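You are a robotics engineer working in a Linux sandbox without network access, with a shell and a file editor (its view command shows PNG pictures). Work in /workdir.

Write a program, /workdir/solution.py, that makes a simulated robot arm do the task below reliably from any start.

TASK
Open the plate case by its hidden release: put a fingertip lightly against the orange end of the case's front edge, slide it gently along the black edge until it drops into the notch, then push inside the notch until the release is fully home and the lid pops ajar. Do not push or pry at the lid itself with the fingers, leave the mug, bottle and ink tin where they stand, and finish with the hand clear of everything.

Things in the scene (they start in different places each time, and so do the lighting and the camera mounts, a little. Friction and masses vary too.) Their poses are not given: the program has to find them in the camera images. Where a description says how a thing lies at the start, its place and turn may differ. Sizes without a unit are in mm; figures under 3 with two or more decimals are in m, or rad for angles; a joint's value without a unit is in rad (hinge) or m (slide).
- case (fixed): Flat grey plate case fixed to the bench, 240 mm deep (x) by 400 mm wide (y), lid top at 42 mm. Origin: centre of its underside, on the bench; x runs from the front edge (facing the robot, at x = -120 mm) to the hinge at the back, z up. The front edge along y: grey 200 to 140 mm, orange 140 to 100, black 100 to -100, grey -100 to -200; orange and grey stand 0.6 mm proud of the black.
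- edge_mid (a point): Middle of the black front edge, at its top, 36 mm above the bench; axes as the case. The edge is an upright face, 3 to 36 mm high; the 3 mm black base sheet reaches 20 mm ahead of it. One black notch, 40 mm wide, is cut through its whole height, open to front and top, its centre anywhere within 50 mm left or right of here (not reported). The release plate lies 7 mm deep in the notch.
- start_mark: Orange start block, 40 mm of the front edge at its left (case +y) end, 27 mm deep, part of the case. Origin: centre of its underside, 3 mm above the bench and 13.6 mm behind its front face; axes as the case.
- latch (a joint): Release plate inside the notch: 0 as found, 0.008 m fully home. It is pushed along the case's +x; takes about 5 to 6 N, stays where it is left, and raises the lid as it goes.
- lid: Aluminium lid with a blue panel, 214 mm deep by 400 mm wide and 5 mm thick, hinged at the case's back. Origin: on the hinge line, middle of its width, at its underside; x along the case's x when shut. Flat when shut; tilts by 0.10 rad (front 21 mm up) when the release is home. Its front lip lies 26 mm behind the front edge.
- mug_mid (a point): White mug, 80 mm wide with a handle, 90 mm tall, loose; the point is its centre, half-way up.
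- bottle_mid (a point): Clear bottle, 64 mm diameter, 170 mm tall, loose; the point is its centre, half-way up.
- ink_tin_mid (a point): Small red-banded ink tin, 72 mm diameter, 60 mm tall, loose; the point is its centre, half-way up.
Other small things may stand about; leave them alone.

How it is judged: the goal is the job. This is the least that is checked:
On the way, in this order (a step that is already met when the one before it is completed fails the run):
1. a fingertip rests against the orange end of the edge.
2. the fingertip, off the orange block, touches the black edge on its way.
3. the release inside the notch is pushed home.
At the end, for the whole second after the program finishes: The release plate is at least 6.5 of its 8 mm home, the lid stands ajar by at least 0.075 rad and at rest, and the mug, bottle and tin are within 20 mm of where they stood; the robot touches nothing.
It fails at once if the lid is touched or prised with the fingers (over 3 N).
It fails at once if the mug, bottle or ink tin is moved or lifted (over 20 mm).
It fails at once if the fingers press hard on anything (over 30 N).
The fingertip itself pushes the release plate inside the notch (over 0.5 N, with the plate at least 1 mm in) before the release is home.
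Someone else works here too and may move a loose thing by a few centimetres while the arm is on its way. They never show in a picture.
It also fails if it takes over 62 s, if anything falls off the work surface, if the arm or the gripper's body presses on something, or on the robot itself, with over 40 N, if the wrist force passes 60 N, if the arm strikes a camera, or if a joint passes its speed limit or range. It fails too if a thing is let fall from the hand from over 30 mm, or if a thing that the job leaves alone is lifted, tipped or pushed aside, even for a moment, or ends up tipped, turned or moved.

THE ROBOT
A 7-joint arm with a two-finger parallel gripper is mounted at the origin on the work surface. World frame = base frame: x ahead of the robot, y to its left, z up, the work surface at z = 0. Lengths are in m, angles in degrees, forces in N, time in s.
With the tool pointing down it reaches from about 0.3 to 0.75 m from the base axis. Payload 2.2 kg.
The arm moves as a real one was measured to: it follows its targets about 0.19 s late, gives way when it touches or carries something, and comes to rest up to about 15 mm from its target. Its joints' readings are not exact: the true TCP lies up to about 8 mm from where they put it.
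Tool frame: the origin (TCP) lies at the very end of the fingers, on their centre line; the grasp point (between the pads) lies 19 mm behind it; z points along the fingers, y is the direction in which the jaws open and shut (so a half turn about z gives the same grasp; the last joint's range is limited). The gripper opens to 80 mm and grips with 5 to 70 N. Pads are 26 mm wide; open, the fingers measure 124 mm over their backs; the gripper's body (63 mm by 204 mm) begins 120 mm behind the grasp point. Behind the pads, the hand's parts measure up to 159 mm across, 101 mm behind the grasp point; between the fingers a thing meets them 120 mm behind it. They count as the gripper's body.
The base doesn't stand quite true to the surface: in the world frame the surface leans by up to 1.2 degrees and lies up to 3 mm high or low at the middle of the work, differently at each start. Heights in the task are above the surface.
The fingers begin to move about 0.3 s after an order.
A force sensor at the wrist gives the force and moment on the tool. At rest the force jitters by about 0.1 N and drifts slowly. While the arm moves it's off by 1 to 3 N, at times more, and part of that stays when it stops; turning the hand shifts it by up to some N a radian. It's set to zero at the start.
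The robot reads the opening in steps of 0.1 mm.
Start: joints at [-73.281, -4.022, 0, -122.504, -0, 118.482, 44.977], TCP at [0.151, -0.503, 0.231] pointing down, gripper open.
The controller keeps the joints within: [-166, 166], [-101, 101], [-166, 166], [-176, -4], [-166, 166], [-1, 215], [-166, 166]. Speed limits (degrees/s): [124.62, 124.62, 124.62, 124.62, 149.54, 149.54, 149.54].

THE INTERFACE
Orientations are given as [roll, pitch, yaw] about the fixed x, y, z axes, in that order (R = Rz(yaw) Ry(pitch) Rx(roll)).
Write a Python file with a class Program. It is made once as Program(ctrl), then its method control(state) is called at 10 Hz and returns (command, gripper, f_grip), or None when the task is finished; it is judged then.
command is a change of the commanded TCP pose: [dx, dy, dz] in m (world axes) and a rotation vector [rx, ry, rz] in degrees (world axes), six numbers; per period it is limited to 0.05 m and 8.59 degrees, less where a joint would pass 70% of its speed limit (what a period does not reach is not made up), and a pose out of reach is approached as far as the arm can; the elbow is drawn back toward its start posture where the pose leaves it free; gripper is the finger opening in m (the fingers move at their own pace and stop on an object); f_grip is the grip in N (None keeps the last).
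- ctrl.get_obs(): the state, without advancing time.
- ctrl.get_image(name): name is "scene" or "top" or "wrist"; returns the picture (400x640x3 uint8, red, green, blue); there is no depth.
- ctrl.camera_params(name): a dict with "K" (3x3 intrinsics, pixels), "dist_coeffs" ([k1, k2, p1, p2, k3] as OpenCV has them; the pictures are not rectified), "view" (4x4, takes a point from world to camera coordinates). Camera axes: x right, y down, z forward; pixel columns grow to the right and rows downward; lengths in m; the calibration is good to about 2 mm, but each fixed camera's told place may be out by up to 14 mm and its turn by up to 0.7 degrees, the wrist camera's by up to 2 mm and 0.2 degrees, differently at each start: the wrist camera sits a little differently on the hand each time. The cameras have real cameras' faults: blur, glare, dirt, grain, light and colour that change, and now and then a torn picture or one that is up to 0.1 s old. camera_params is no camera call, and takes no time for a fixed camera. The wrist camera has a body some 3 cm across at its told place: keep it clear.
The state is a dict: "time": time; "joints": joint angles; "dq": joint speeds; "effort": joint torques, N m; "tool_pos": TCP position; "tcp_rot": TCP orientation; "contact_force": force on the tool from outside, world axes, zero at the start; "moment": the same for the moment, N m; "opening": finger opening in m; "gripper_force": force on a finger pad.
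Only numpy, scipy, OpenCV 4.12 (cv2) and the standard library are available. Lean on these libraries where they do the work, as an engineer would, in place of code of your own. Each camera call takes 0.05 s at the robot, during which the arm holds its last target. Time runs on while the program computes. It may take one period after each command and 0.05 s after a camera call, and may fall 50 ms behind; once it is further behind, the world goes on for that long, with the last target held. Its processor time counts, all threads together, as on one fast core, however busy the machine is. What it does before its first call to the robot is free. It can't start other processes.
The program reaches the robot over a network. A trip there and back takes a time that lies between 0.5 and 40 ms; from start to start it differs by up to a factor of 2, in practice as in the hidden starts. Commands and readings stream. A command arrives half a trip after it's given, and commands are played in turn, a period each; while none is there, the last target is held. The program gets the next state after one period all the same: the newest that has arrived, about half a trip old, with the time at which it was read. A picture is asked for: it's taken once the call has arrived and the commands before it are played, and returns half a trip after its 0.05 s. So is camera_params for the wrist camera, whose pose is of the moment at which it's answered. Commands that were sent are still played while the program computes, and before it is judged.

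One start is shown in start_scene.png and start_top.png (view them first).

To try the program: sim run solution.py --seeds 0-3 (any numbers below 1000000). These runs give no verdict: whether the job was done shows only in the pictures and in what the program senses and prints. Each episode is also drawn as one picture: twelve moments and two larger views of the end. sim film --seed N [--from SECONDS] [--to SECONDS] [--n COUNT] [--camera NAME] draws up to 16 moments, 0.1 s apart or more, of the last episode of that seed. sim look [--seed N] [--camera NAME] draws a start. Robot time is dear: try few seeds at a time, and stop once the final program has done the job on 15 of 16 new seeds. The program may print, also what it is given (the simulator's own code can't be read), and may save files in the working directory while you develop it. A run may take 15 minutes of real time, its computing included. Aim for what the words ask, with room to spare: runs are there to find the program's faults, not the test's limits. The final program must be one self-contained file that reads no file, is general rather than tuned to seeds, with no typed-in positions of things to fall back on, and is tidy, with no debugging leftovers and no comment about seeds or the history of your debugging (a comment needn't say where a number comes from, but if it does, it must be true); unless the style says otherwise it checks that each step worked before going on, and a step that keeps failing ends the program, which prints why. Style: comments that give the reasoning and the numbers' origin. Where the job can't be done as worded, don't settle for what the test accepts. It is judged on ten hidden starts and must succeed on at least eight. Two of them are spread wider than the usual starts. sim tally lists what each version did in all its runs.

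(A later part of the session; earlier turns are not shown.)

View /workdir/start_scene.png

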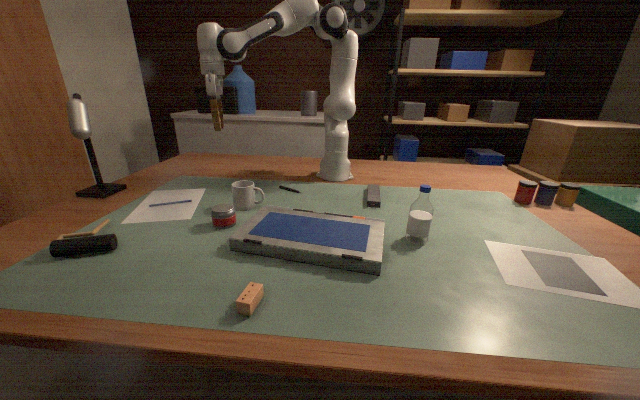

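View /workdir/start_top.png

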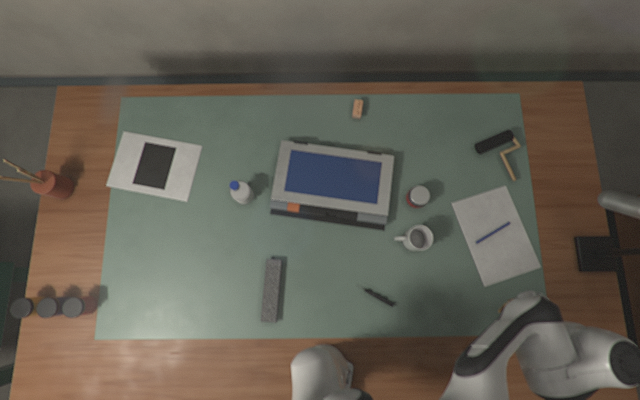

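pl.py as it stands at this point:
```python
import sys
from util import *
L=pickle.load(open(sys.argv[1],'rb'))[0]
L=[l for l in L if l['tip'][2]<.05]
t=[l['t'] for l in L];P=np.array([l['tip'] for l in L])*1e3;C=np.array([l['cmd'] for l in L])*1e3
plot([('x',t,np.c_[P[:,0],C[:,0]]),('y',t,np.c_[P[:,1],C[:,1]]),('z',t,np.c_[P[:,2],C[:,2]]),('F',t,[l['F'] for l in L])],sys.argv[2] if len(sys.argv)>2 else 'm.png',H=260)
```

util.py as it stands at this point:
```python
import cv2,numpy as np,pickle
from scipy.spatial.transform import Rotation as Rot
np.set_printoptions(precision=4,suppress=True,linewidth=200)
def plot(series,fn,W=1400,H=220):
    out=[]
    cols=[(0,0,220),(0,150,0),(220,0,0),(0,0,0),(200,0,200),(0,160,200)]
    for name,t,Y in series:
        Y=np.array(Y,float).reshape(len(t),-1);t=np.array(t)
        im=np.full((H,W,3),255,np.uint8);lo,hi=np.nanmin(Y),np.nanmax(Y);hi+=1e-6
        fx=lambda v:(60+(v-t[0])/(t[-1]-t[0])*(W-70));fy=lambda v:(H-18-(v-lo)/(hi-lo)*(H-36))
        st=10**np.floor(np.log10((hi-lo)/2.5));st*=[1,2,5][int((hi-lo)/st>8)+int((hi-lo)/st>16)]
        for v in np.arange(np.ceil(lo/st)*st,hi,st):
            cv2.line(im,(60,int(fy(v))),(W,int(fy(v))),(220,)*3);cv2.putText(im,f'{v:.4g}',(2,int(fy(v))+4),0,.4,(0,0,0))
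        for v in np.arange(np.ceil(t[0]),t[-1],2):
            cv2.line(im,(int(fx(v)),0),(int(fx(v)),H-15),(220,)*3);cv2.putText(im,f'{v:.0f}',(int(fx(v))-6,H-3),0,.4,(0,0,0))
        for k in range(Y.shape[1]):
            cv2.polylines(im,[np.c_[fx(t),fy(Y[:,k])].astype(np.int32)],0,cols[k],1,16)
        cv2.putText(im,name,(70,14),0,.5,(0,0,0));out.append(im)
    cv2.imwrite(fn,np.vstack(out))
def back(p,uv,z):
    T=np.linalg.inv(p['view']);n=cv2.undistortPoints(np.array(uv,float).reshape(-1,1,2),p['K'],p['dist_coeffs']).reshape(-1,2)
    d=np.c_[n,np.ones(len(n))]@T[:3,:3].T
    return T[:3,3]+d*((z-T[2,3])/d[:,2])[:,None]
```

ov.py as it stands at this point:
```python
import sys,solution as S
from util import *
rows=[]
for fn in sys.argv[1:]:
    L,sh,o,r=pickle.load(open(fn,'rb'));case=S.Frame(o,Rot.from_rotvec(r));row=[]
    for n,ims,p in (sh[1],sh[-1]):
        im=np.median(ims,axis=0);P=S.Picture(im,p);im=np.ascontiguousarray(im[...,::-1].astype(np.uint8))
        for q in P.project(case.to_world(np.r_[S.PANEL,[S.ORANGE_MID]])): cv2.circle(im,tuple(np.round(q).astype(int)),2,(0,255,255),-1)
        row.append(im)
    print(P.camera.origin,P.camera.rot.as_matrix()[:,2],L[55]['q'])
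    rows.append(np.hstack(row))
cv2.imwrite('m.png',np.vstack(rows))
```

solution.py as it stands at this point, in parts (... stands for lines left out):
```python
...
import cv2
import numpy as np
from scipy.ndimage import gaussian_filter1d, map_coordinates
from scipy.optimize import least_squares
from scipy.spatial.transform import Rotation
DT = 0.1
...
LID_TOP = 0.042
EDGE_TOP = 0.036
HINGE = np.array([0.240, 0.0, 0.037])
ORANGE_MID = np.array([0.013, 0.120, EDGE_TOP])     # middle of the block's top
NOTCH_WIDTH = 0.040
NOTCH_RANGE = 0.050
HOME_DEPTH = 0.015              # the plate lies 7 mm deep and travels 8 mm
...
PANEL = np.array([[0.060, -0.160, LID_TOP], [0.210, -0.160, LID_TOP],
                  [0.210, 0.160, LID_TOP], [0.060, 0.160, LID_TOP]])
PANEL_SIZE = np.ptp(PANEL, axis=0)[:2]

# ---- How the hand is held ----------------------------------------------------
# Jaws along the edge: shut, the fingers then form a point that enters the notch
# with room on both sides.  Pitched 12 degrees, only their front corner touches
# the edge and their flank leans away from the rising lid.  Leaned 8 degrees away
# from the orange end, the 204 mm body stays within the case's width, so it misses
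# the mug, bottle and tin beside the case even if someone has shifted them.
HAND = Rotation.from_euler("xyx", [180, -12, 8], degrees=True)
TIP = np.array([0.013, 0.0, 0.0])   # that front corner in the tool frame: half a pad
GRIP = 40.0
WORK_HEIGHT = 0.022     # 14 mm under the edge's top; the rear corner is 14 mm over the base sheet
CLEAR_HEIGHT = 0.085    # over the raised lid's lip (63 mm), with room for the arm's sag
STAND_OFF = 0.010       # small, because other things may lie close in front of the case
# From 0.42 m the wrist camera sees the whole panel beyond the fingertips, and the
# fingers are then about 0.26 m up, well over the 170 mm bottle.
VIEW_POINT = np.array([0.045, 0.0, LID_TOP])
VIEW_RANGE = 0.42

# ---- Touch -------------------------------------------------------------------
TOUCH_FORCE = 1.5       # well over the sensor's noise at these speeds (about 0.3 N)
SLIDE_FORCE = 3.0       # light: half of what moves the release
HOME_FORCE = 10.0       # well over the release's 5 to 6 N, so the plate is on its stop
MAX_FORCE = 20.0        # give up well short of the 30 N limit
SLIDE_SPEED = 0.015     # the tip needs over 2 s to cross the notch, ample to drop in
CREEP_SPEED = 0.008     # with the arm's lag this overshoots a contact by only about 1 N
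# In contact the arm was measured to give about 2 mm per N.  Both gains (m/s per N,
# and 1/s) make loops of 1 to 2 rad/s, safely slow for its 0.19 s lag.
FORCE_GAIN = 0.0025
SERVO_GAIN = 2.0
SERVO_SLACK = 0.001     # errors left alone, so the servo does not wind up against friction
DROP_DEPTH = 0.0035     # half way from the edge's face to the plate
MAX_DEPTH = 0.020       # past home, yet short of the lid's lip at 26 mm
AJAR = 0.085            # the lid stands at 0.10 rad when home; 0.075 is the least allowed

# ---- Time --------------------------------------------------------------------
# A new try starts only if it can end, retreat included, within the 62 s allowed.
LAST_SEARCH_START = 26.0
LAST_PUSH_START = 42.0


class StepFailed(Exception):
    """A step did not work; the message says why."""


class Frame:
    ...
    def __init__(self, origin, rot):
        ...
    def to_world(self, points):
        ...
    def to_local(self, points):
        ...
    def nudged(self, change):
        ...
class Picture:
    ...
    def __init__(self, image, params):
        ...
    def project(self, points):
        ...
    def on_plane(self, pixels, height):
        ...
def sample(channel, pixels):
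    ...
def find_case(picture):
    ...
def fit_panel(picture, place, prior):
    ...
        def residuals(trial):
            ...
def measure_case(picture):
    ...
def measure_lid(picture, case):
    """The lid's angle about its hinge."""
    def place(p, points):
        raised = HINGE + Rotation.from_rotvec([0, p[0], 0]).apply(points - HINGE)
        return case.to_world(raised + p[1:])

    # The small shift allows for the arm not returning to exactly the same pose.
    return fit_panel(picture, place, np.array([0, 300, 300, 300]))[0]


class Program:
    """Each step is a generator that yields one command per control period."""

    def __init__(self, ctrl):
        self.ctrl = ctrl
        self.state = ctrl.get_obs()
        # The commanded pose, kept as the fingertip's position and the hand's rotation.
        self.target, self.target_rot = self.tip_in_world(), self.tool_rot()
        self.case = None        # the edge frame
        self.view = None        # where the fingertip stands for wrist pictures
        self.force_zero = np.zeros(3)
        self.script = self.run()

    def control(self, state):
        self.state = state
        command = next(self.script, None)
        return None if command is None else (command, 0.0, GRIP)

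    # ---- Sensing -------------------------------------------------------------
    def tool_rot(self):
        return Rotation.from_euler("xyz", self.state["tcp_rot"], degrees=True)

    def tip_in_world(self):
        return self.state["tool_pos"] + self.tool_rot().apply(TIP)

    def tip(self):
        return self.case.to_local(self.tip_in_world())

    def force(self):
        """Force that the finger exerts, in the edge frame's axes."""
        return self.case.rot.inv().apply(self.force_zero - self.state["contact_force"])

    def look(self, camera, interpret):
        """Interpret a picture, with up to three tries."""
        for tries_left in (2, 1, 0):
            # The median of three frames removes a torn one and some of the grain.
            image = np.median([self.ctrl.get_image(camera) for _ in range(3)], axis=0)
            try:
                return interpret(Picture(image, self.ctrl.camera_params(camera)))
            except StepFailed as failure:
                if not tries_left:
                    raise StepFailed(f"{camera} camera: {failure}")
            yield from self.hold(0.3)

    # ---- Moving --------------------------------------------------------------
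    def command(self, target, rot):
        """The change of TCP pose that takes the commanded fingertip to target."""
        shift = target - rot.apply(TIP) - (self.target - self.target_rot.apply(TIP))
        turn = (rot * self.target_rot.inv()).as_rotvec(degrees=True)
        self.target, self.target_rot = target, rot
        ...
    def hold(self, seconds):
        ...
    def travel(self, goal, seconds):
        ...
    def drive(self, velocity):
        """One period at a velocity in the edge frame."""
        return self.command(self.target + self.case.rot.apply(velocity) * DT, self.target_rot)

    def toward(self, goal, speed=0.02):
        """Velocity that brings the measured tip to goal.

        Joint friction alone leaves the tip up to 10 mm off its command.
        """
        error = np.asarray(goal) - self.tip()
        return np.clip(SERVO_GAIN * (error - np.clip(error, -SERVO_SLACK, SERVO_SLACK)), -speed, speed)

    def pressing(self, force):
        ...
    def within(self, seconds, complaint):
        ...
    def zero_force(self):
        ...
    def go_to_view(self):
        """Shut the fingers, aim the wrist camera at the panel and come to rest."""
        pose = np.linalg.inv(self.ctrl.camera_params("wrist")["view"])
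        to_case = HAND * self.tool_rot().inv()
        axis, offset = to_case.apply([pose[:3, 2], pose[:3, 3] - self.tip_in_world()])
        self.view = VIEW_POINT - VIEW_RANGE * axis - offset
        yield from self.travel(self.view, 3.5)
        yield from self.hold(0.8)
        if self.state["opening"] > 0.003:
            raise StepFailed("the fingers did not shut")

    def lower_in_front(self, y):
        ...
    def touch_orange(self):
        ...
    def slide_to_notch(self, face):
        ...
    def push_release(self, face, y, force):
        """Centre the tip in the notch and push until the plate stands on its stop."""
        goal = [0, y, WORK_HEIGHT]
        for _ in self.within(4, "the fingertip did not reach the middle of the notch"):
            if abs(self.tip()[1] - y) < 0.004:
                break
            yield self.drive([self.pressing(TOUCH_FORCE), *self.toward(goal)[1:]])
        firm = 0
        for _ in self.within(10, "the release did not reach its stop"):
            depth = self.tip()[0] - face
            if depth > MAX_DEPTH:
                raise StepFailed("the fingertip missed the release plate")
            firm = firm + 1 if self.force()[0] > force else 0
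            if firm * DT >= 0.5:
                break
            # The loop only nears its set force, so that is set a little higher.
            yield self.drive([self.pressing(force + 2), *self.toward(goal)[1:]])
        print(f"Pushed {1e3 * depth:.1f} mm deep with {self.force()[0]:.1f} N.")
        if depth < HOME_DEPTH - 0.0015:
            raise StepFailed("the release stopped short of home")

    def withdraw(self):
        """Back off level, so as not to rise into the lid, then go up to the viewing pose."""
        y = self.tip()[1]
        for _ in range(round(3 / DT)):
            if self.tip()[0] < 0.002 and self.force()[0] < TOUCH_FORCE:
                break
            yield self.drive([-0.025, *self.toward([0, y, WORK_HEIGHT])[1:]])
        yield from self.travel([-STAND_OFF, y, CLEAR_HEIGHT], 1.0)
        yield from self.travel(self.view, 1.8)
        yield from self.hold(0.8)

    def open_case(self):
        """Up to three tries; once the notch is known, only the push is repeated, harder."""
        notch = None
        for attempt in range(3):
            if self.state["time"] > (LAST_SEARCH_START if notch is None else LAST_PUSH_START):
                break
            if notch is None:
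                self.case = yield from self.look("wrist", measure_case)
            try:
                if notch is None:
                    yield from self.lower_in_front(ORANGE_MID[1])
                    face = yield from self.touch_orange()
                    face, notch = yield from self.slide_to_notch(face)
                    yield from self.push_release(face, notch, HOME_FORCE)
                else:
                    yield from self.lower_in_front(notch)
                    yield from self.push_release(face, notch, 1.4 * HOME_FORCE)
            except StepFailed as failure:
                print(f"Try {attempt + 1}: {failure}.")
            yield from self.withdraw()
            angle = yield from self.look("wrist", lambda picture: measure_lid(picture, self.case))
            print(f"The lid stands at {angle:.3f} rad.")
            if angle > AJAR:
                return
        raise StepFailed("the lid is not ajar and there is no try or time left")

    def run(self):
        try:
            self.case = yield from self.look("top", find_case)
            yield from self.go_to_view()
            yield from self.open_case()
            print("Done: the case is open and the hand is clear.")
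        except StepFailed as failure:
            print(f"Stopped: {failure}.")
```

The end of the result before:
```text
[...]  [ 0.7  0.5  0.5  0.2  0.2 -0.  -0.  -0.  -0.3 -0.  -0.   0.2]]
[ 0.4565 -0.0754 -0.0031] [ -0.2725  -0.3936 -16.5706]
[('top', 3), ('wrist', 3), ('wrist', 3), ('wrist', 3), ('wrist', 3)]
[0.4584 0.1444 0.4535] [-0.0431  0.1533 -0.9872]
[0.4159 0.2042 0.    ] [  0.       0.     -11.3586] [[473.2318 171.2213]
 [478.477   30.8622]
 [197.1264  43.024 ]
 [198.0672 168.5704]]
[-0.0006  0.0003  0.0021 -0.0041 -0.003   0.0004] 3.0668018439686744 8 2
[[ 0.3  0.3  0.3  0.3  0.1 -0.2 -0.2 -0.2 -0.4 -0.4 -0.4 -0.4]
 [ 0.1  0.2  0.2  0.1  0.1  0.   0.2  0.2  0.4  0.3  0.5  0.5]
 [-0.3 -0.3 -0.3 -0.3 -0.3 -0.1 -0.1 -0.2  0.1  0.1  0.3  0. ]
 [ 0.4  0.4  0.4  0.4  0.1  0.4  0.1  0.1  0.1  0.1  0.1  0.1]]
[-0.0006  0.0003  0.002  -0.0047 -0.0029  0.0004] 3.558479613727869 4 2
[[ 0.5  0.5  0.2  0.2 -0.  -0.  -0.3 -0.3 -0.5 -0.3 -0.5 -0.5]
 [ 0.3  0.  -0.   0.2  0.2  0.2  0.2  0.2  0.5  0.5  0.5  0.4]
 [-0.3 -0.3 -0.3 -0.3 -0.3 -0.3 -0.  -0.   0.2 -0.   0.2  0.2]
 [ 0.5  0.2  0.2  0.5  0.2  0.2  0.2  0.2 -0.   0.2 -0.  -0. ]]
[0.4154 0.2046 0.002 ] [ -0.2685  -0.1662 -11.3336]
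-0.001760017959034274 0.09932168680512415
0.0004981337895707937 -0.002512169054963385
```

```bash
cd /workdir; mkdir -p old; mv d/r_* old; cat solution.py tail.py > dev.py; sim run dev.py --seeds 11-14; f=($(ls -tr d/r_*)); python3 pl.py ${f[1]} m.png; python3 pl.py ${f[3]} m2.png
```

View /workdir/m.png

View /workdir/m2.png

```text
seed 11: ran (30.27 s)
  peaks (forces smoothed over 0.04 s; joint_speed as a share of its limit): {'wrist_N': 12.41, 'joint_speed': 0.19}
  printed:
    6.7 open_case/lower_in_front/zero_force tip [-10.6 112.8  92.1] F [-0.2 -0.7 -0.2]
    7.2 open_case/lower_in_front tip [-12.4 119.4  84.1] F [ 0.2  0.1 -0.1]
    9.5 open_case/lower_in_front/zero_force tip [-12.8 117.1  24.1] F [0.1 0.3 0.4]
    10.0 open_case/touch_orange tip [-13.1 116.7  21.3] F [ 0.1 -0.1 -0.1]
    13.1 open_case/slide_to_notch tip [ -0.7 121.7  21. ] F [ 2.8 -0.9 -0.8]
    17.5 open_case/push_release tip [ 4.5 58.5 25.8] F [-0.7  0.3  0.3]
    Pushed 15.9 mm deep with 10.8 N.
    23.0 open_case/withdraw tip [16.3 47.4 20.2] F [10.8  1.  -5.2]
    The lid stands at 0.098 rad.
    Done: the case is open and the hand is clear.
    28.7  tip [ 46.7 -46.4 254.6] F [0.  0.2 0. ]
    d/r_219813256.pkl case [ 0.4565 -0.0754 -0.0032] [ -0.35  -0.46 -16.6 ]
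seed 12: ran (34.43 s)
  peaks (forces smoothed over 0.04 s; joint_speed as a share of its limit): {'wrist_N': 12.08, 'joint_speed': 0.3}
  printed:
    6.7 open_case/lower_in_front/zero_force tip [-13.6 104.8  91. ] F [ 0.4  0.2 -0.3]
    7.2 open_case/lower_in_front tip [-13.1 112.6  82.9] F [ 0.1  0.3 -0.1]
    9.5 open_case/lower_in_front/zero_force tip [-10.5 119.7  24.1] F [0.1 0.7 0.1]
    10.0 open_case/touch_orange tip [ -9.6 120.   22. ] F [ 0.1 -0.1 -0.2]
    12.2 open_case/slide_to_notch tip [ -4.3 119.4  22.4] F [ 2.6  1.  -1.5]
    21.7 open_case/push_release tip [  1.2 -11.1  22.9] F [ 0.   0.4 -0.4]
    Pushed 16.4 mm deep with 11.0 N.
    27.3 open_case/withdraw tip [ 12.9 -22.   23.6] F [11.  -0.8 -4.2]
    The lid stands at 0.097 rad.
    Done: the case is open and the hand is clear.
    32.9  tip [ 46.9 -53.5 253.6] F [ 0.1 -0.   0.2]
    d/r_219817381.pkl case [0.4153 0.2046 0.0022] [ -0.25  -0.13 -11.33]
seed 13: ran (29.82 s)
  peaks (forces smoothed over 0.04 s; joint_speed as a share of its limit): {'wrist_N': 12.53, 'joint_speed': 0.22}
  printed:
    6.8 open_case/lower_in_front/zero_force tip [-11.3 112.8  91.2] F [-0.1  0.2  0.7]
    7.3 open_case/lower_in_front tip [-13.5 117.4  83.3] F [-0.2  0.1 -0.1]
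    9.6 open_case/lower_in_front/zero_force tip [-11.5 118.6  24.1] F [-0.1  0.   0. ]
    10.1 open_case/touch_orange tip [-11.6 118.4  21.4] F [ 0.1 -0.1 -0. ]
    12.5 open_case/slide_to_notch tip [ -3.6 119.4  21.7] F [ 2.8  0.5 -1.1]
    17.0 open_case/push_release tip [ 2.2 61.7 25.4] F [-0.3  0.5  0.1]
    Pushed 16.2 mm deep with 11.0 N.
    22.7 open_case/withdraw tip [13.6 50.2 21.8] F [11.   2.2 -5.4]
    The lid stands at 0.098 rad.
    Done: the case is open and the hand is clear.
    28.3  tip [ 45.8 -47.7 254. ] F [ 0.2  0.2 -0. ]
    d/r_219813005.pkl case [0.4884 0.0844 0.0038] [-0.17  0.91 -8.67]
seed 14: ran (31.84 s)
  peaks (forces smoothed over 0.04 s; joint_speed as a share of its limit): {'wrist_N': 12.35, 'joint_speed': 0.21}
  printed:
    6.7 open_case/lower_in_front/zero_force tip [ -9.4 111.9  91.1] F [ 0.1 -0.6  0.7]
    7.2 open_case/lower_in_front tip [-10.2 117.9  84.9] F [ 0.1  0.2 -0.1]
    9.8 open_case/lower_in_front/zero_force tip [-12.6 119.1  21.7] F [-0.2 -0.2 -0. ]
    10.3 open_case/touch_orange tip [-10.8 119.5  21.4] F [ 0.  -0.1 -0. ]
    13.2 open_case/slide_to_notch tip [  0.3 121.2  21. ] F [ 2.9 -0.4 -1.7]
    20.2 open_case/push_release tip [ 7.6 19.4 27.7] F [ 0.9  0.3 -0.4]
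    Pushed 15.8 mm deep with 10.9 N.
    24.7 open_case/withdraw tip [16.7  8.4 20.6] F [10.9  1.7 -5.5]
    The lid stands at 0.099 rad.
    Done: the case is open and the hand is clear.
    30.3  tip [ 47.3 -48.6 256. ] F [0.1 0.1 0.1]
    d/r_219815034.pkl case [0.4727 0.0184 0.0016] [-1.2   0.1  11.87]
seed 11 drawn, picture: /workdir/pics/film_7_11.png
seed 12 drawn, picture: /workdir/pics/film_7_12.png
seed 13 drawn, picture: /workdir/pics/film_7_13.png
seed 14 drawn, picture: /workdir/pics/film_7_14.png
4 run
```

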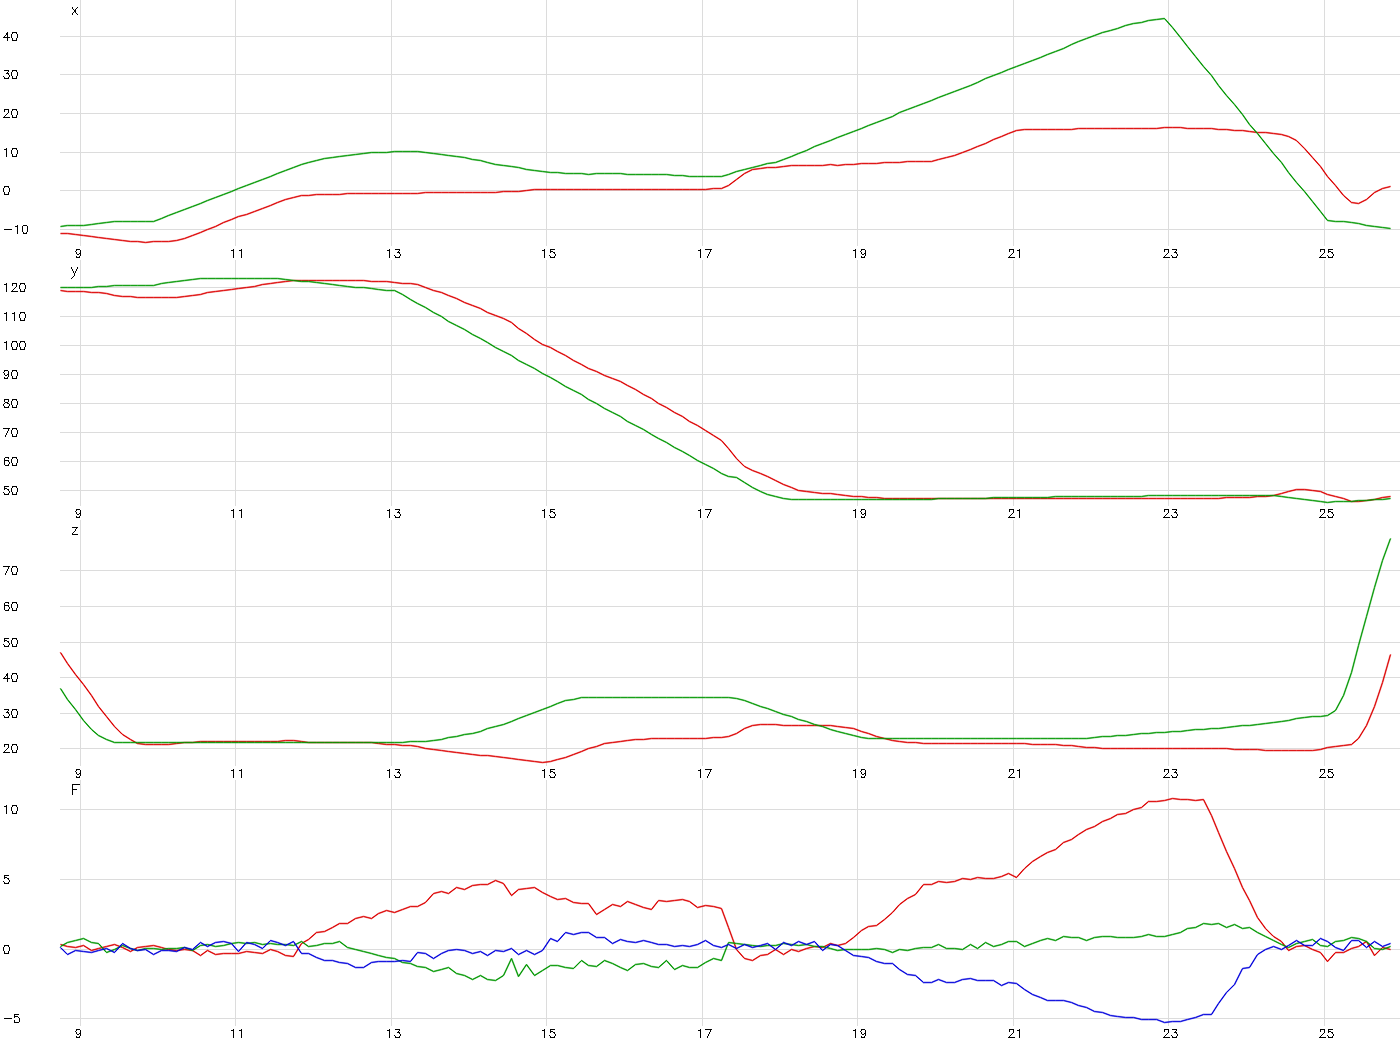

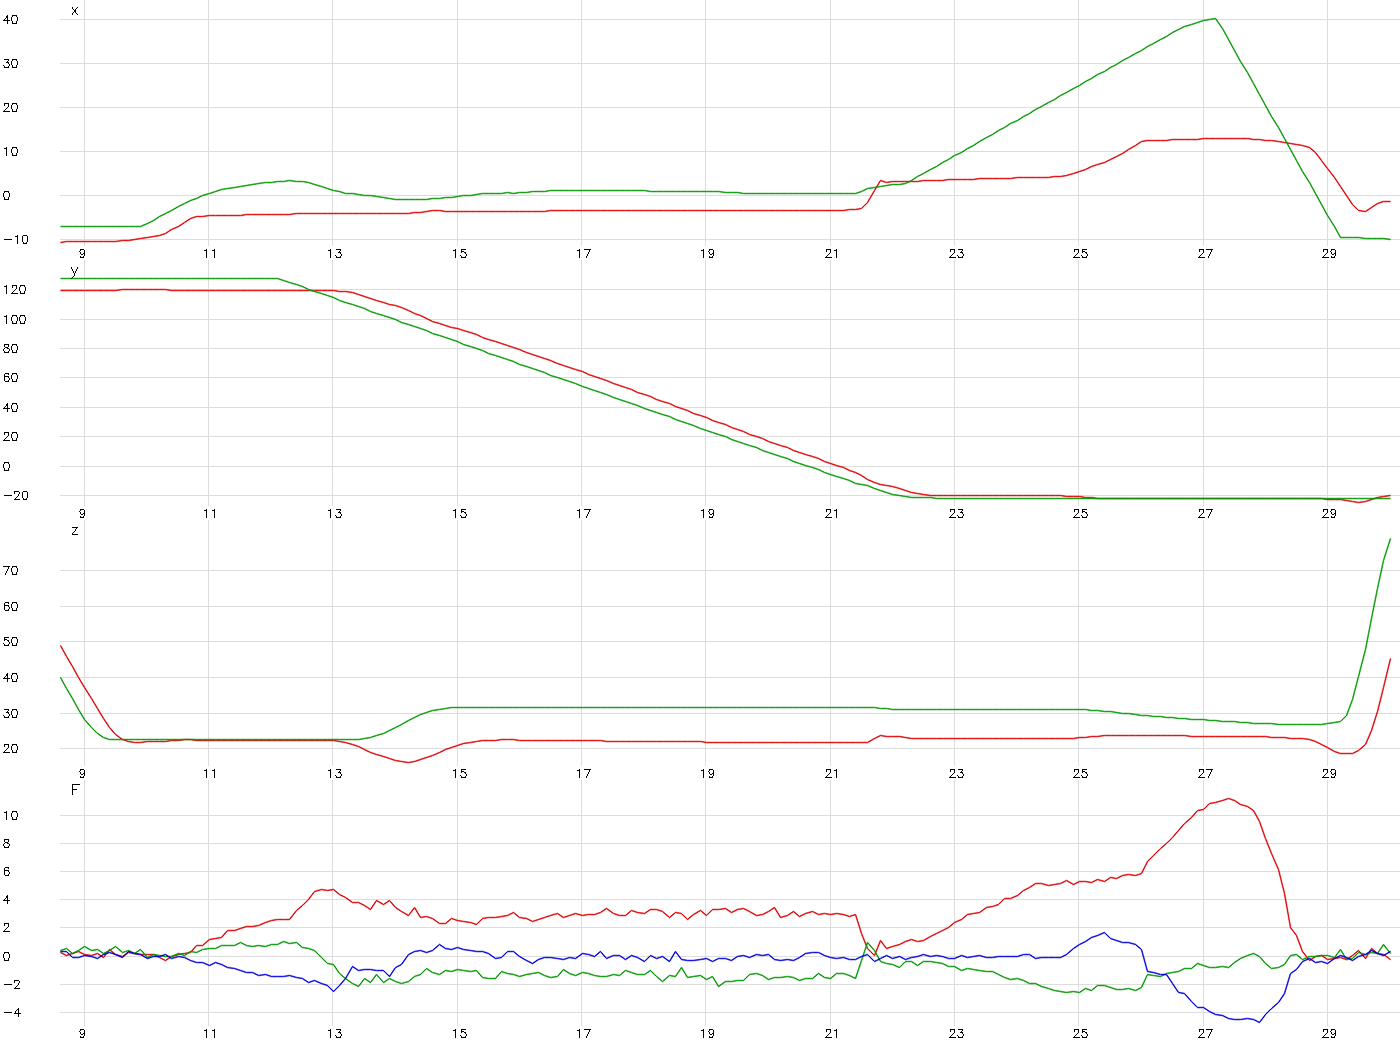

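```bash
cd /workdir; python3 - <<'E'
s=open('solution.py').read()
a='''            if abs(self.tip()[1] - y) < 0.004:
'''
assert a in s
s=s.replace(a,'''            if np.abs(goal - self.tip())[1:].max() < 0.004:
''')
s=s.replace('''        """Centre the tip in the notch and push until the plate stands on its stop."""
''','''        """Centre the tip in the notch and push until the plate stands on its stop.

        The height is restored first too: the tip bobs up as it drops in, and
        pushing from there could carry it over the plate and into the lid.
        """
''')
open('solution.py','w').write(s)
E
cat > ik.py <<'E'
from util import *
import solution as S
from scipy.optimize import least_squares
a=[0,0,0,.0825,-.0825,0,.088];d=[.333,0,.316,0,.384,0,0];al=np.radians([0,-90,90,90,-90,90,90])
def fk(q,L):
    T=np.eye(4)
    for i in range(7):
        c,s,ca,sa=np.cos(q[i]),np.sin(q[i]),np.cos(al[i]),np.sin(al[i])
        T=T@np.array([[c,-s,0,a[i]],[s*ca,c*ca,-sa,-sa*d[i]],[s*sa,c*sa,ca,ca*d[i]],[0,0,0,1]])
    return T[:3,3]+T[:3,2]*L,Rot.from_matrix(T[:3,:3])*Rot.from_euler('z',-45,degrees=True)
q0=np.radians([-73.281,-4.022,0,-122.504,0,118.482,44.977]);L=fk(q0,0)[0][2]-.231;print(L,fk(q0,L)[0])
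for x,y,yaw in[(.36,0,0),(.38,-.1,25),(.38,.1,-25),(.38,.25,30),(.38,-.25,-30),(.6,.25,-30),(.6,-.25,30),(.4,.25,-30),(.4,-.25,30)]:
  c=S.Frame([x,y,0],Rot.from_euler('z',yaw,degrees=True));out=[]
  for p in([.047,-.05,.255],[-.01,.12,.085],[-.01,.12,.022],[0,-.06,.022]):
    R=c.rot*S.HAND;P=c.to_world(p)-R.apply(S.TIP)
    def f(q):
        pp,rr=fk(q,L);return np.r_[pp-P,(rr*R.inv()).as_rotvec(),.01*(q[2]-.25)]
    out.append(np.degrees(least_squares(f,np.radians([0,0,10,-140,0,140,45])).x))
  print(x,y,yaw,np.min(out,0).round(),np.max(out,0).round())
E
python3 ik.py; mv d/r_* old; cat solution.py tail.py > dev.py; sim run dev.py --seeds 1,18,26,22 | grep -v zero_force
```

```text
0.31240010032501875 [ 0.151  -0.5028  0.231 ]
0.36 0 0 [ -30.  -38.   14. -175.   24.  122.  -13.] [  17.   -8.   14. -152.   57.  177.   44.]
0.38 -0.1 25 [ -41.  -33.   14. -176.   22.  116.  -34.] [ -14.    4.   14. -137.   53.  160.  -15.]
0.38 0.1 -25 [ -10.  -44.   14. -176.  -39.  128.   52.] [  15.    5.   14. -155.   40.  181.  132.]
0.38 0.25 30 [   8.  -21.   14. -158.   19.  129.    4.] [  37.    4.   14. -140.   40.  175.   48.]
0.38 -0.25 -30 [ -59.  -19.   14. -160.   19.  127.   -2.] [ -28.    4.   14. -137.   38.  174.   37.]
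0.6 0.25 -30 [   4.    3.   14. -131.  -30.  132.   98.] [ 19.  40.  14. -97.  -6. 163. 127.]
0.6 -0.25 30 [ -43.   11.   14. -130.    7.  103.  -23.] [-36.  41.  14. -74.  19. 148. -13.]
0.4 0.25 -30 [  11.  -31.   14. -162.  -44.  132.  101.] [  27.   19.   14. -133.    2.  173.  148.]
0.4 -0.25 30 [ -56.  -17.   14. -161.   15.  112.  -46.] [ -46.   18.   14. -117.   34.  151.  -29.]
seed 1: ran (33.98 s)
  peaks (forces smoothed over 0.04 s; joint_speed as a share of its limit): {'wrist_N': 13.25, 'joint_speed': 0.28}
  printed:
    7.2 open_case/lower_in_front tip [-11.  120.1  84.8] F [0.1 0.3 0.1]
    10.0 open_case/touch_orange tip [-11.6 118.6  21.5] F [0.  0.2 0.1]
    13.4 open_case/slide_to_notch tip [1.000e-01 1.197e+02 2.140e+01] F [ 2.8  0.8 -1.6]
    22.0 open_case/push_release tip [ 4.2  2.6 26.6] F [-0.2  0.   0.3]
    Pushed 15.7 mm deep with 11.3 N.
    26.8 open_case/withdraw tip [16.3 -7.4 21.2] F [11.3  1.7 -6.4]
    The lid stands at 0.097 rad.
    Done: the case is open and the hand is clear.
    32.4  tip [ 46.8 -48.3 255.3] F [ 0.1 -0.   0.2]
    d/r_219870722.pkl case [0.4545 0.157  0.0049] [ 0.14  1.31 15.23]
seed 18: ran (32.15 s)
  peaks (forces smoothed over 0.04 s; joint_speed as a share of its limit): {'wrist_N': 12.18, 'joint_speed': 0.25}
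  printed:
    7.2 open_case/lower_in_front tip [-14.5 113.4  83. ] F [ 0.1  0.  -0.4]
    10.0 open_case/touch_orange tip [ -9.2 119.6  22.1] F [ 0.1 -0.1 -0.1]
    12.2 open_case/slide_to_notch tip [ -2.9 119.3  22.3] F [ 2.6  0.8 -1.2]
    19.3 open_case/push_release tip [ 2.1 23.9 22.6] F [-0.5  0.2  0.5]
    Pushed 16.3 mm deep with 10.9 N.
    24.9 open_case/withdraw tip [14.6 12.5 23.8] F [10.9  0.5 -4.1]
    The lid stands at 0.090 rad.
    Done: the case is open and the hand is clear.
    30.6  tip [ 46.7 -53.5 253.5] F [-0.2  0.3  0.5]
    d/r_219870373.pkl case [0.5017 0.1542 0.0054] [  0.36  -0.73 -14.83]
seed 26: ran (32.12 s)
  peaks (forces smoothed over 0.04 s; joint_speed as a share of its limit): {'wrist_N': 13.16, 'joint_speed': 0.18}
  printed:
    7.2 open_case/lower_in_front tip [-10.4 118.1  84.9] F [ 0.1  0.1 -0. ]
    10.3 open_case/touch_orange tip [-10.5 120.3  21.4] F [-0.   0.1 -0.1]
    13.2 open_case/slide_to_notch tip [  1.1 121.3  20.9] F [ 2.7 -0.7 -1.7]
    20.2 open_case/push_release tip [ 5.9 20.4 26.8] F [ 0.1 -0.  -0.6]
    Pushed 15.8 mm deep with 11.1 N.
    25.0 open_case/withdraw tip [17.5  9.1 21.4] F [11.1  1.5 -6.9]
    The lid stands at 0.099 rad.
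    Done: the case is open and the hand is clear.
    30.6  tip [ 47.2 -48.5 256.5] F [ 0.   0.2 -0.2]
    d/r_219870677.pkl case [ 0.4658 -0.043  -0.0007] [-0.56  0.56  6.77]
seed 22: ran (29.85 s)
  peaks (forces smoothed over 0.04 s; joint_speed as a share of its limit): {'wrist_N': 12.19, 'joint_speed': 0.2}
  printed:
    7.3 open_case/lower_in_front tip [-11.1 118.2  85.2] F [-0.   0.2  0.1]
    10.9 open_case/touch_orange tip [-11.5 119.8  21.2] F [ 0.1  0.  -0.1]
    13.8 open_case/slide_to_notch tip [  0.7 119.8  21.1] F [ 2.8  0.5 -1.3]
    18.0 open_case/push_release tip [ 7.5 64.7 25.6] F [ 0.3 -0.1  0.2]
    Pushed 15.7 mm deep with 11.0 N.
    22.7 open_case/withdraw tip [17.  55.1 21.4] F [11.  -0.8 -5.4]
    The lid stands at 0.104 rad.
    Done: the case is open and the hand is clear.
    28.3  tip [ 46.  -47.5 258.3] F [0.2 0.2 0.1]
    d/r_219868459.pkl case [ 0.5003 -0.1752 -0.0006] [-0.41  0.85  4.9 ]
seed 1 drawn, picture: /workdir/pics/film_11_1.png
seed 18 drawn, picture: /workdir/pics/film_11_18.png
seed 22 drawn, picture: /workdir/pics/film_11_22.png
seed 26 drawn, picture: /workdir/pics/film_11_26.png
4 run
```

```bash
cd /workdir; python3 ov.py d/r_*; sim film --seed 26 --from 9 --to 27 --n 6 --camera scene; python3 -c "
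from util import *
import glob
for f in sorted(glob.glob('d/r_*')+glob.glob('old/r_2198*')):
  L,sh,o,r=pickle.load(open(f,'rb'));q=np.array([l['q'] for l in L]);W=[l for l in L if 'slide' in l['ph'] or 'push' in l['ph']];z=[l['tip'][2] for l in W]
  print(o,q.min(0).round(),q.max(0).round(),np.round([min(z),max(z)],4),max(l['F'][0] for l in W if 'slide' in l['ph']).round(1),len(sh))"
```

View /workdir/m.png

View /workdir/pics/film_11_26.png

```text
[ 0.5782 -0.2194  0.4544] [-0.0591  0.1315 -0.9896] [ -28.6684   -3.5268    7.8064 -134.3536   17.3865  135.2671    6.6823]
[0.5493 0.0791 0.4565] [ 0.0021  0.1392 -0.9903] [   1.9867   -7.4388   18.4993 -139.6514    4.2625  146.6044   77.4901]
[ 0.545  -0.0854  0.4529] [-0.0639  0.131  -0.9893] [ -12.7258  -18.3392    7.827  -149.9053   18.3542  139.3315   19.4464]
[0.5473 0.1224 0.4554] [-0.1053  0.1312 -0.9857] [   9.1809  -15.3077   12.6343 -146.9242   17.4224  142.3686   38.7304]
picture: /workdir/pics/part_0_26.png
[ 0.5003 -0.1752 -0.0006] [ -73.  -11.   -1. -150.   -0.  118.   -1.] [ -14.   13.   10. -117.   31.  163.   45.] [0.0188 0.0256] 3.6 3
[0.5017 0.1542 0.0054] [ -73.  -35.   -6. -149.  -12.  118.   45.] [  29.   17.   24. -122.   18.  172.  100.] [0.0162 0.0242] 4.7 3
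[ 0.4658 -0.043  -0.0007] [ -73.  -24.   -2. -159.   -0.  118.    2.] [   9.    7.   10. -122.   36.  169.   45.] [0.019  0.0287] 3.8 3
[0.4545 0.157  0.0049] [ -73.  -38.   -2. -153.   -0.  117.   22.] [  27.    7.   19. -122.   28.  169.   48.] [0.0169 0.0273] 4.5 3
[0.4884 0.0844 0.0038] [ -73.  -31.   -6. -150.   -0.  118.   41.] [  19.   12.   19. -122.   17.  170.   76.] [0.0159 0.0261] 4.6 3
[ 0.4565 -0.0754 -0.0032] [ -73.  -26.   -4. -158.   -0.  118.   33.] [  -1.    8.   15. -122.   29.  176.   55.] [0.0163 0.0269] 4.9 3
[0.4727 0.0184 0.0016] [ -73.  -27.   -2. -158.   -0.  118.    6.] [  16.    7.   13. -122.   33.  171.   45.] [0.0186 0.028 ] 3.8 3
[0.4153 0.2046 0.0022] [ -73.  -49.   -6. -162.  -22.  116.   42.] [  41.   12.   26. -122.   22.  176.  115.] [0.0164 0.0239] 4.8 3
```

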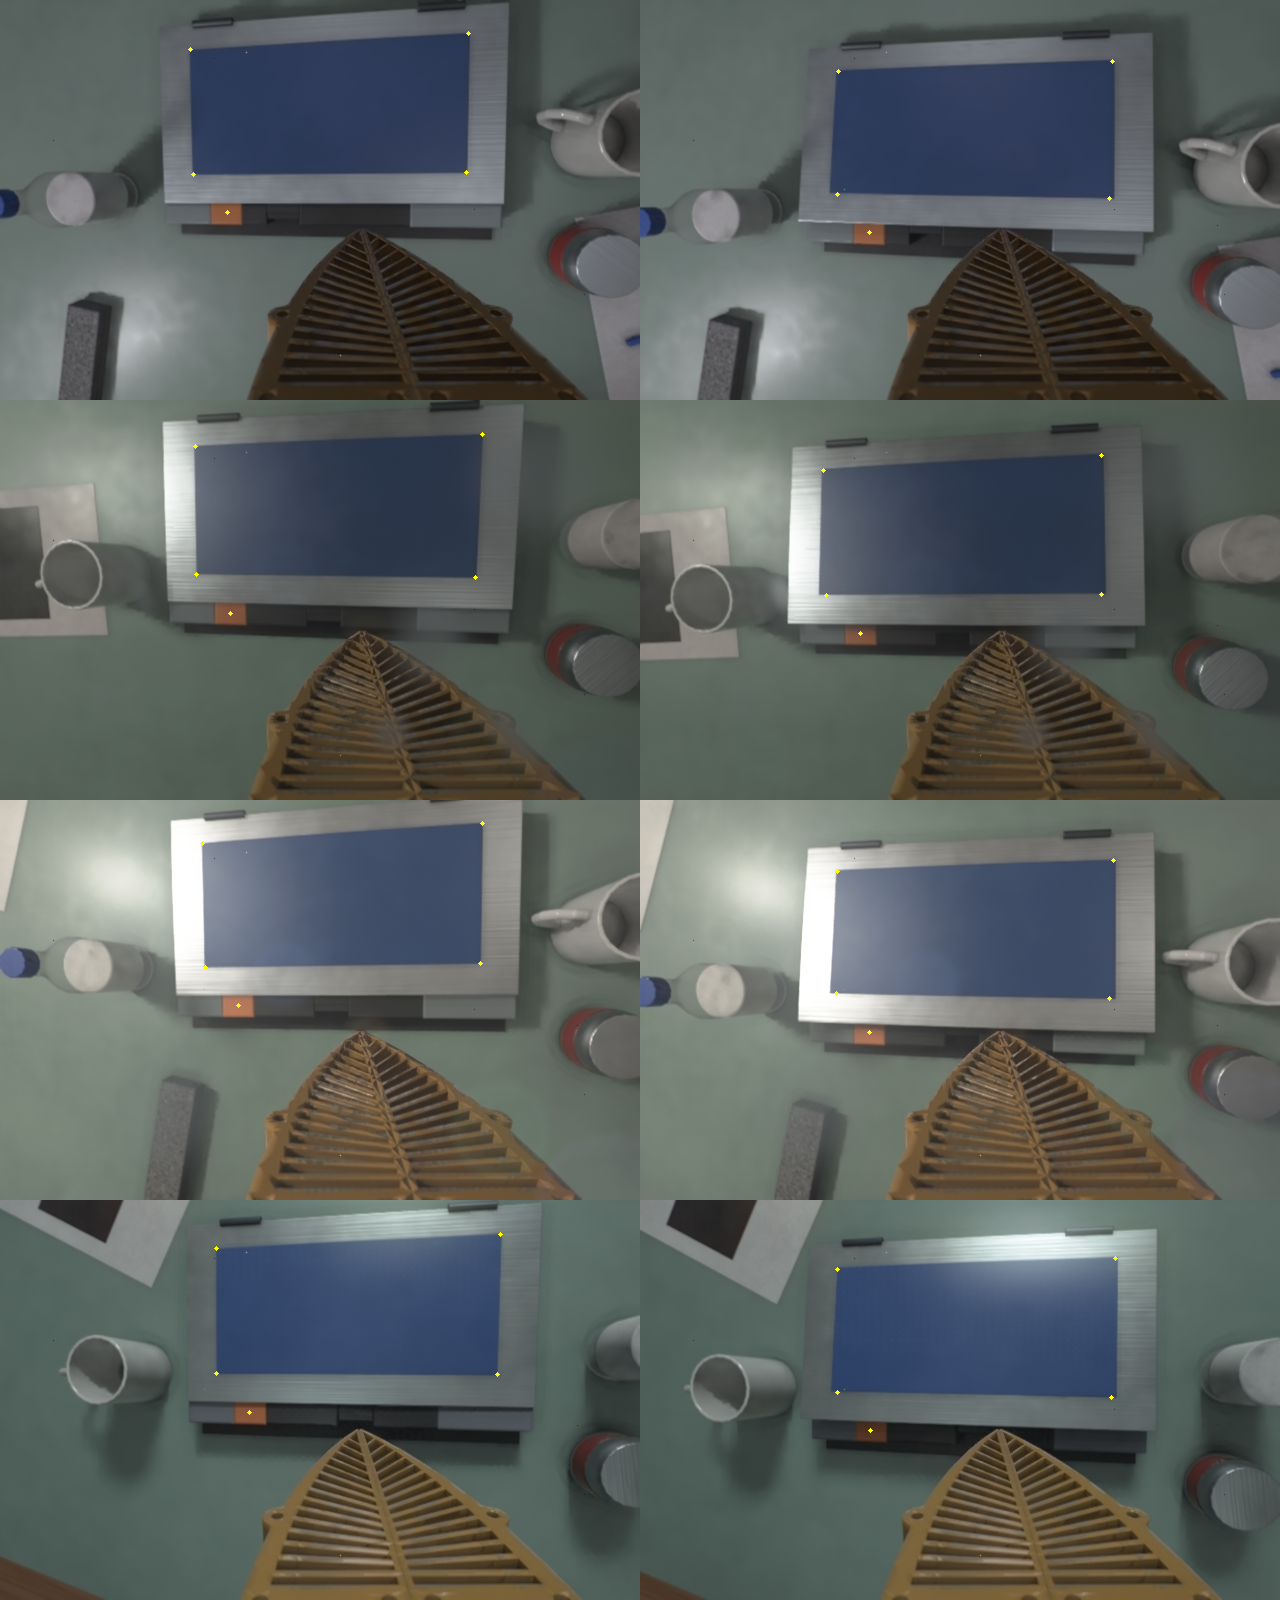

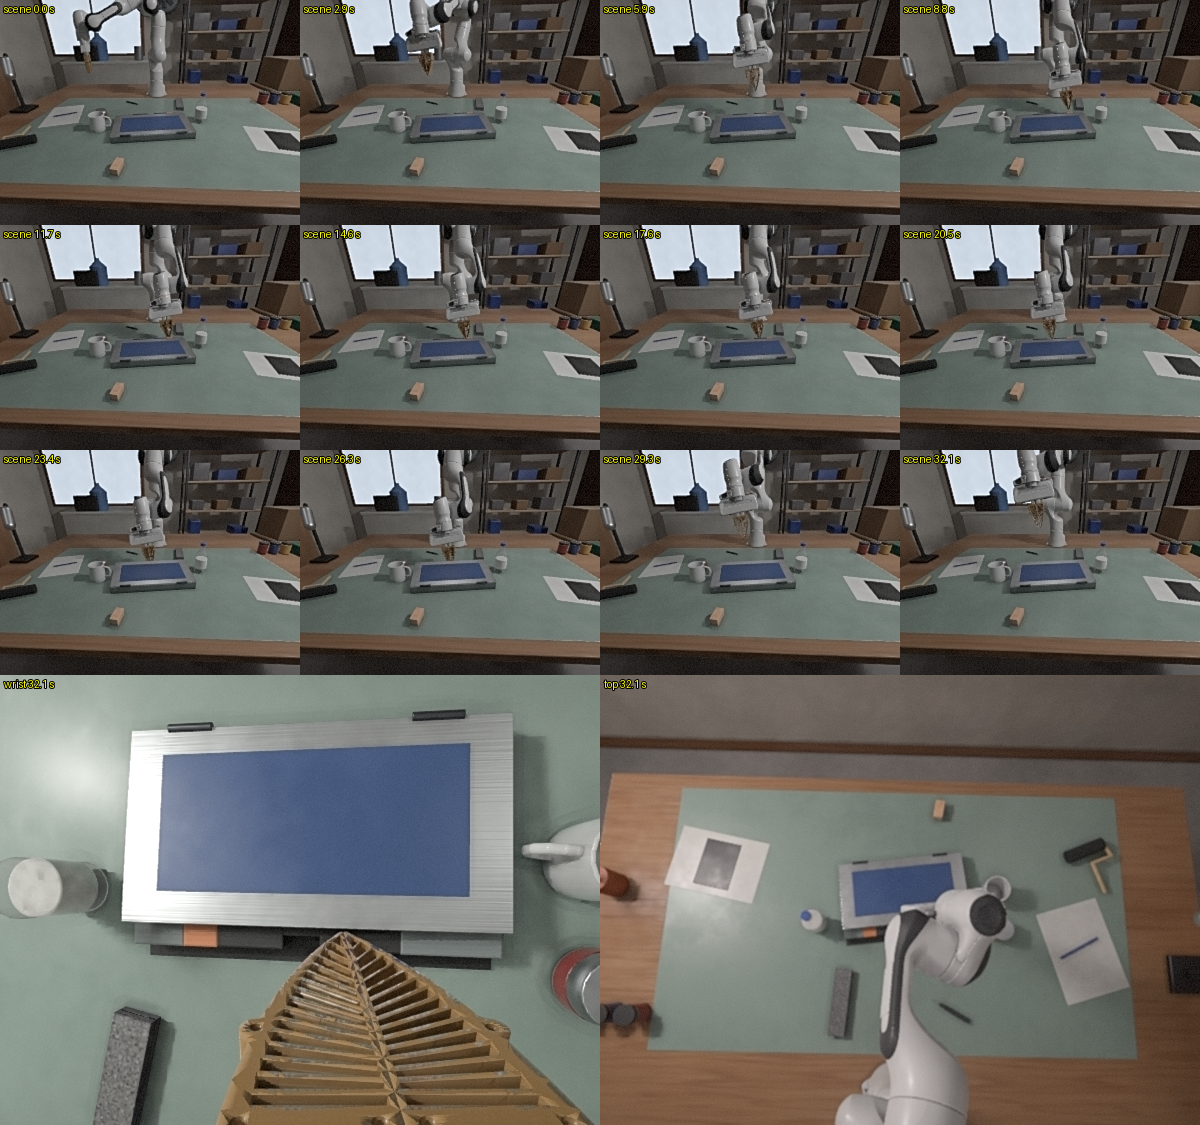

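```bash
cd /workdir; cat > ik2.py <<'E'
exec(open('ik.py').read().split('for x,y,yaw')[0])
import glob
for x in(.38,.40):
 for y in(-.12,-.06,0,.08):
  row=[]
  for yaw in(-25,-12,0,12,25):
    c=S.Frame([x,y,0],Rot.from_euler('z',yaw,degrees=True));out=[]
    for p in([-.01,.12,.085],[-.01,.12,.022],[0,0,.022],[-.01,-.05,.085]):
      R=c.rot*S.HAND;P=c.to_world(p)-R.apply(S.TIP)
      def f(q):
        pp,rr=fk(q,L);return np.r_[pp-P,(rr*R.inv()).as_rotvec(),.01*(q[2]-.2)]
      out.append(np.degrees(least_squares(f,np.radians([0,0,10,-140,0,140,45])).x)[3])
    row.append(np.round(out).astype(int))
  print(x,y,*row)
ls=S.least_squares
for f in sorted(glob.glob('d/r_*')+glob.glob('old/r_2198*')):
  Lg,sh,o,r=pickle.load(open(f,'rb'));c=S.Frame(o,Rot.from_rotvec(r))
  W=[l for l in Lg if 'push' in l['ph']]
  z=c.rot.inv().apply(fk(np.radians(W[-1]['q']),L)[1].apply([0,0,1]))
  P=S.Picture(np.median(sh[1][1],axis=0),sh[1][2]);T=S.find_case(S.Picture(np.median(sh[0][1],axis=0),sh[0][2]))
  print('pitch',np.degrees(np.arcsin(z[:2])).round(1),'red',S.sample(P.redness,P.project(c.to_world([S.ORANGE_MID,S.ORANGE_MID+[0,.045,0]]))),'toperr',c.to_local(T.origin))
log,sh=pickle.load(open('d/ex1.pkl','rb'))
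for k in (0,1):
  c=S.find_case(S.Picture(sh[k][1],sh[k][2]));print(c.origin,c.rot.as_rotvec(degrees=True))
E
python3 ik2.py
```

```text
0.31240010032501875 [ 0.151  -0.5028  0.231 ]
0.38 -0.12 [-167 -166 -166 -170] [-170 -167 -165 -166] [-173 -170 -163 -161] [-174 -172 -161 -157] [-175 -174 -158 -152]
0.38 -0.06 [-167 -167 -169 -175] [-170 -168 -168 -171] [-173 -170 -167 -167] [-176 -173 -165 -162] [-177 -175 -162 -157]
0.38 0 [-164 -163 -171 -178] [-169 -168 -169 -175] [-172 -169 -168 -171] [-175 -171 -167 -166] [-177 -174 -165 -161]
0.38 0.08 [-159 -157 -173 -179] [-163 -163 -170 -177] [-167 -167 -168 -173] [-171 -168 -167 -169] [-173 -170 -165 -164]
0.4 -0.12 [-163 -163 -164 -167] [-167 -165 -162 -163] [-169 -167 -160 -158] [-171 -169 -158 -154] [-171 -171 -155 -149]
0.4 -0.06 [-163 -163 -167 -172] [-167 -165 -165 -168] [-170 -167 -164 -163] [-172 -170 -162 -159] [-173 -172 -159 -154]
0.4 0 [-161 -160 -169 -175] [-165 -165 -167 -171] [-169 -166 -165 -167] [-171 -168 -164 -163] [-173 -171 -162 -158]
0.4 0.08 [-155 -154 -169 -176] [-160 -160 -167 -173] [-164 -164 -165 -170] [-167 -165 -164 -166] [-170 -168 -162 -161]
pitch [11.   8.3] red [ 0.7614 -0.084 ] toperr [-0.0051  0.0062  0.0006]
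pitch [10.6  6.9] red [ 0.669  -0.0207] toperr [-0.0058  0.0104 -0.0054]
pitch [11.4  7.9] red [0.6329 0.001 ] toperr [-0.0191  0.0149  0.0006]
pitch [10.8  8. ] red [ 0.7581 -0.1282] toperr [-0.0089  0.0274 -0.0052]
pitch [10.3  7.1] red [ 0.729 -0.054] toperr [ 0.0056  0.018  -0.0037]
pitch [10.2  7.8] red [ 0.7187 -0.1038] toperr [-0.0199  0.0036  0.0034]
pitch [11.1  7.9] red [ 0.7995 -0.0401] toperr [-0.003   0.0201 -0.0012]
pitch [10.8  7.3] red [ 0.8266 -0.057 ] toperr [-0.009   0.0102 -0.0022]
[ 0.472  -0.1612 -0.    ] [0.     0.     2.9013]
[ 0.4836 -0.1466  0.    ] [0.   0.   2.65]
```

```bash
cd /workdir; python3 - <<'E'
s=open('solution.py').read()
def rep(a,b):
    global s
    assert s.count(a)==1,a
    s=s.replace(a,b)
a=s.index("# From 0.42 m");b=s.index("# ---- Touch")
s=s[:a]+'''# From 0.45 m the wrist camera sees the whole panel beyond the fingertips, even with
# the top camera's 30 mm error, and the fingers pass well over the 170 mm bottle.
VIEW_POINT = np.array([0.055, 0.0, LID_TOP])
VIEW_RANGE = 0.45
VIEW_SHIFTS = ([0.0, 0.07, 0.03], [-0.02, -0.07, 0.05])     # to move glare or dirt off the outline

'''+s[b:]
a=s.index("    def look(self");b=s.index("    # ---- Moving")
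s=s[:a]+'''    def picture(self, camera):
        # The median of three frames removes a torn one and some of the grain.
        image = np.median([self.ctrl.get_image(camera) for _ in range(3)], axis=0)
        return Picture(image, self.ctrl.camera_params(camera))

    def survey(self):
        """Rough edge frame from a fixed camera; the oblique one is the last resort."""
        for camera in ("top", "top", "scene"):
            try:
                return find_case(self.picture(camera))
            except StepFailed as failure:
                print(f"The {camera} camera: {failure}.")
        raise StepFailed("the case was not found")

    def look(self, interpret):
        """Interpret a wrist picture, from other viewpoints if need be."""
        for shift in (None, *VIEW_SHIFTS):
            if shift is not None:
                yield from self.travel(self.view + shift, 1.0)
                yield from self.hold(SETTLE)
            try:
                return interpret(self.picture("wrist"))
            except StepFailed as failure:
                print(f"The wrist camera: {failure}.")
        raise StepFailed("the wrist camera gave no usable picture")

'''+s[b:]
s=s.replace('self.look("wrist", ','self.look(').replace("self.hold(0.8)","self.hold(SETTLE)")
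rep('yield from self.look("top", find_case)','self.survey()')
rep("LAST_PUSH_START = 42.0\n","LAST_PUSH_START = 38.0\nSETTLE = 0.8            # four times the arm's lag, so that it is still for a picture\n")
rep("self.within(10, \"the release","self.within(12, \"the release")
rep('''        y = self.tip()[1]
        for _ in range(round(3''','''        _, y, z = self.tip()
        for _ in range(round(3''')
rep("self.toward([0, y, WORK_HEIGHT])[1:]]","self.toward([0, y, z])[1:]]")
rep("leaves the tip up to 10 mm off","leaves the tip as much as 10 mm off")
rep("give about 2 mm per N","give 2 to 3 mm per N")
rep('''# from the orange end, the 204 mm body stays within the case's width, so it misses
# the mug, bottle and tin beside the case even if someone has shifted them.''','''# from the orange end, the 204 mm body reaches only as far as the case's end, so it
# misses the mug, bottle and tin beside the case even if someone has shifted them.''')
rep("GRIP = 40.0\n","GRIP = 40.0             # firm, so that the two fingers act as one\n")
open('solution.py','w').write(s)
E
mv d/r_* old; cat solution.py tail.py > dev.py; cat >> dev.py <<'E'
_mc=measure_case;_n=[0]
def measure_case(p):
    _n[0]+=1;c=_mc(p);print('fit',c.origin)
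    if _n[0]<3: raise StepFailed('injected')
    return c
_pr=_P.push_release
def _p(s,f,y,F): return _pr(s,f,y,3.0 if F==HOME_FORCE else F)
_P.push_release=_p
E
sim run dev.py --seeds 28 | grep -v zero_force
```

```text
seed 28: ran (50.65 s)
  peaks (forces smoothed over 0.04 s; joint_speed as a share of its limit): {'wrist_N': 16.23, 'joint_speed': 0.26}
  printed:
    fit [0.46086086 0.15348018 0.00445289]
    The wrist camera: injected.
    fit [0.46152912 0.15351579 0.00433475]
    The wrist camera: injected.
    fit [0.46178598 0.15166643 0.00287745]
    11.3 open_case/lower_in_front tip [-13.9 113.5  82.7] F [-0.1  0.2  0. ]
    14.1 open_case/touch_orange tip [ -9.4 119.8  22. ] F [ 0.1 -0.   0. ]
    15.6 open_case/slide_to_notch tip [ -8.2 119.7  22. ] F [ 2.7  0.1 -1.1]
    24.3 open_case/push_release tip [-3.3  0.1 22.4] F [0.2 0.2 0.4]
    Pushed 7.4 mm deep with 3.4 N.
    Try 1: the release stopped short of home.
    26.5 open_case/withdraw tip [ 0.5 -9.  22.9] F [ 3.4 -1.2  0.3]
    The lid stands at -0.003 rad.
    33.4 open_case/lower_in_front tip [ -8.7 -14.3  83.9] F [-0.2 -0.  -0.1]
    36.2 open_case/push_release tip [-11.4 -11.   21.3] F [0.  0.1 0. ]
    Pushed 16.7 mm deep with 14.8 N.
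    43.4 open_case/withdraw tip [ 9.9 -8.8 20.6] F [14.8  0.3 -6.6]
    The lid stands at 0.091 rad.
    Done: the case is open and the hand is clear.
    49.1  tip [ 58.6 -58.1 283.6] F [0.2 0.  0.2]
    d/r_219977819.pkl case [0.4618 0.1517 0.0029] [  0.41  -0.33 -16.6 ]
seed 28 drawn, picture: /workdir/pics/film_12_28.png
1 run
```

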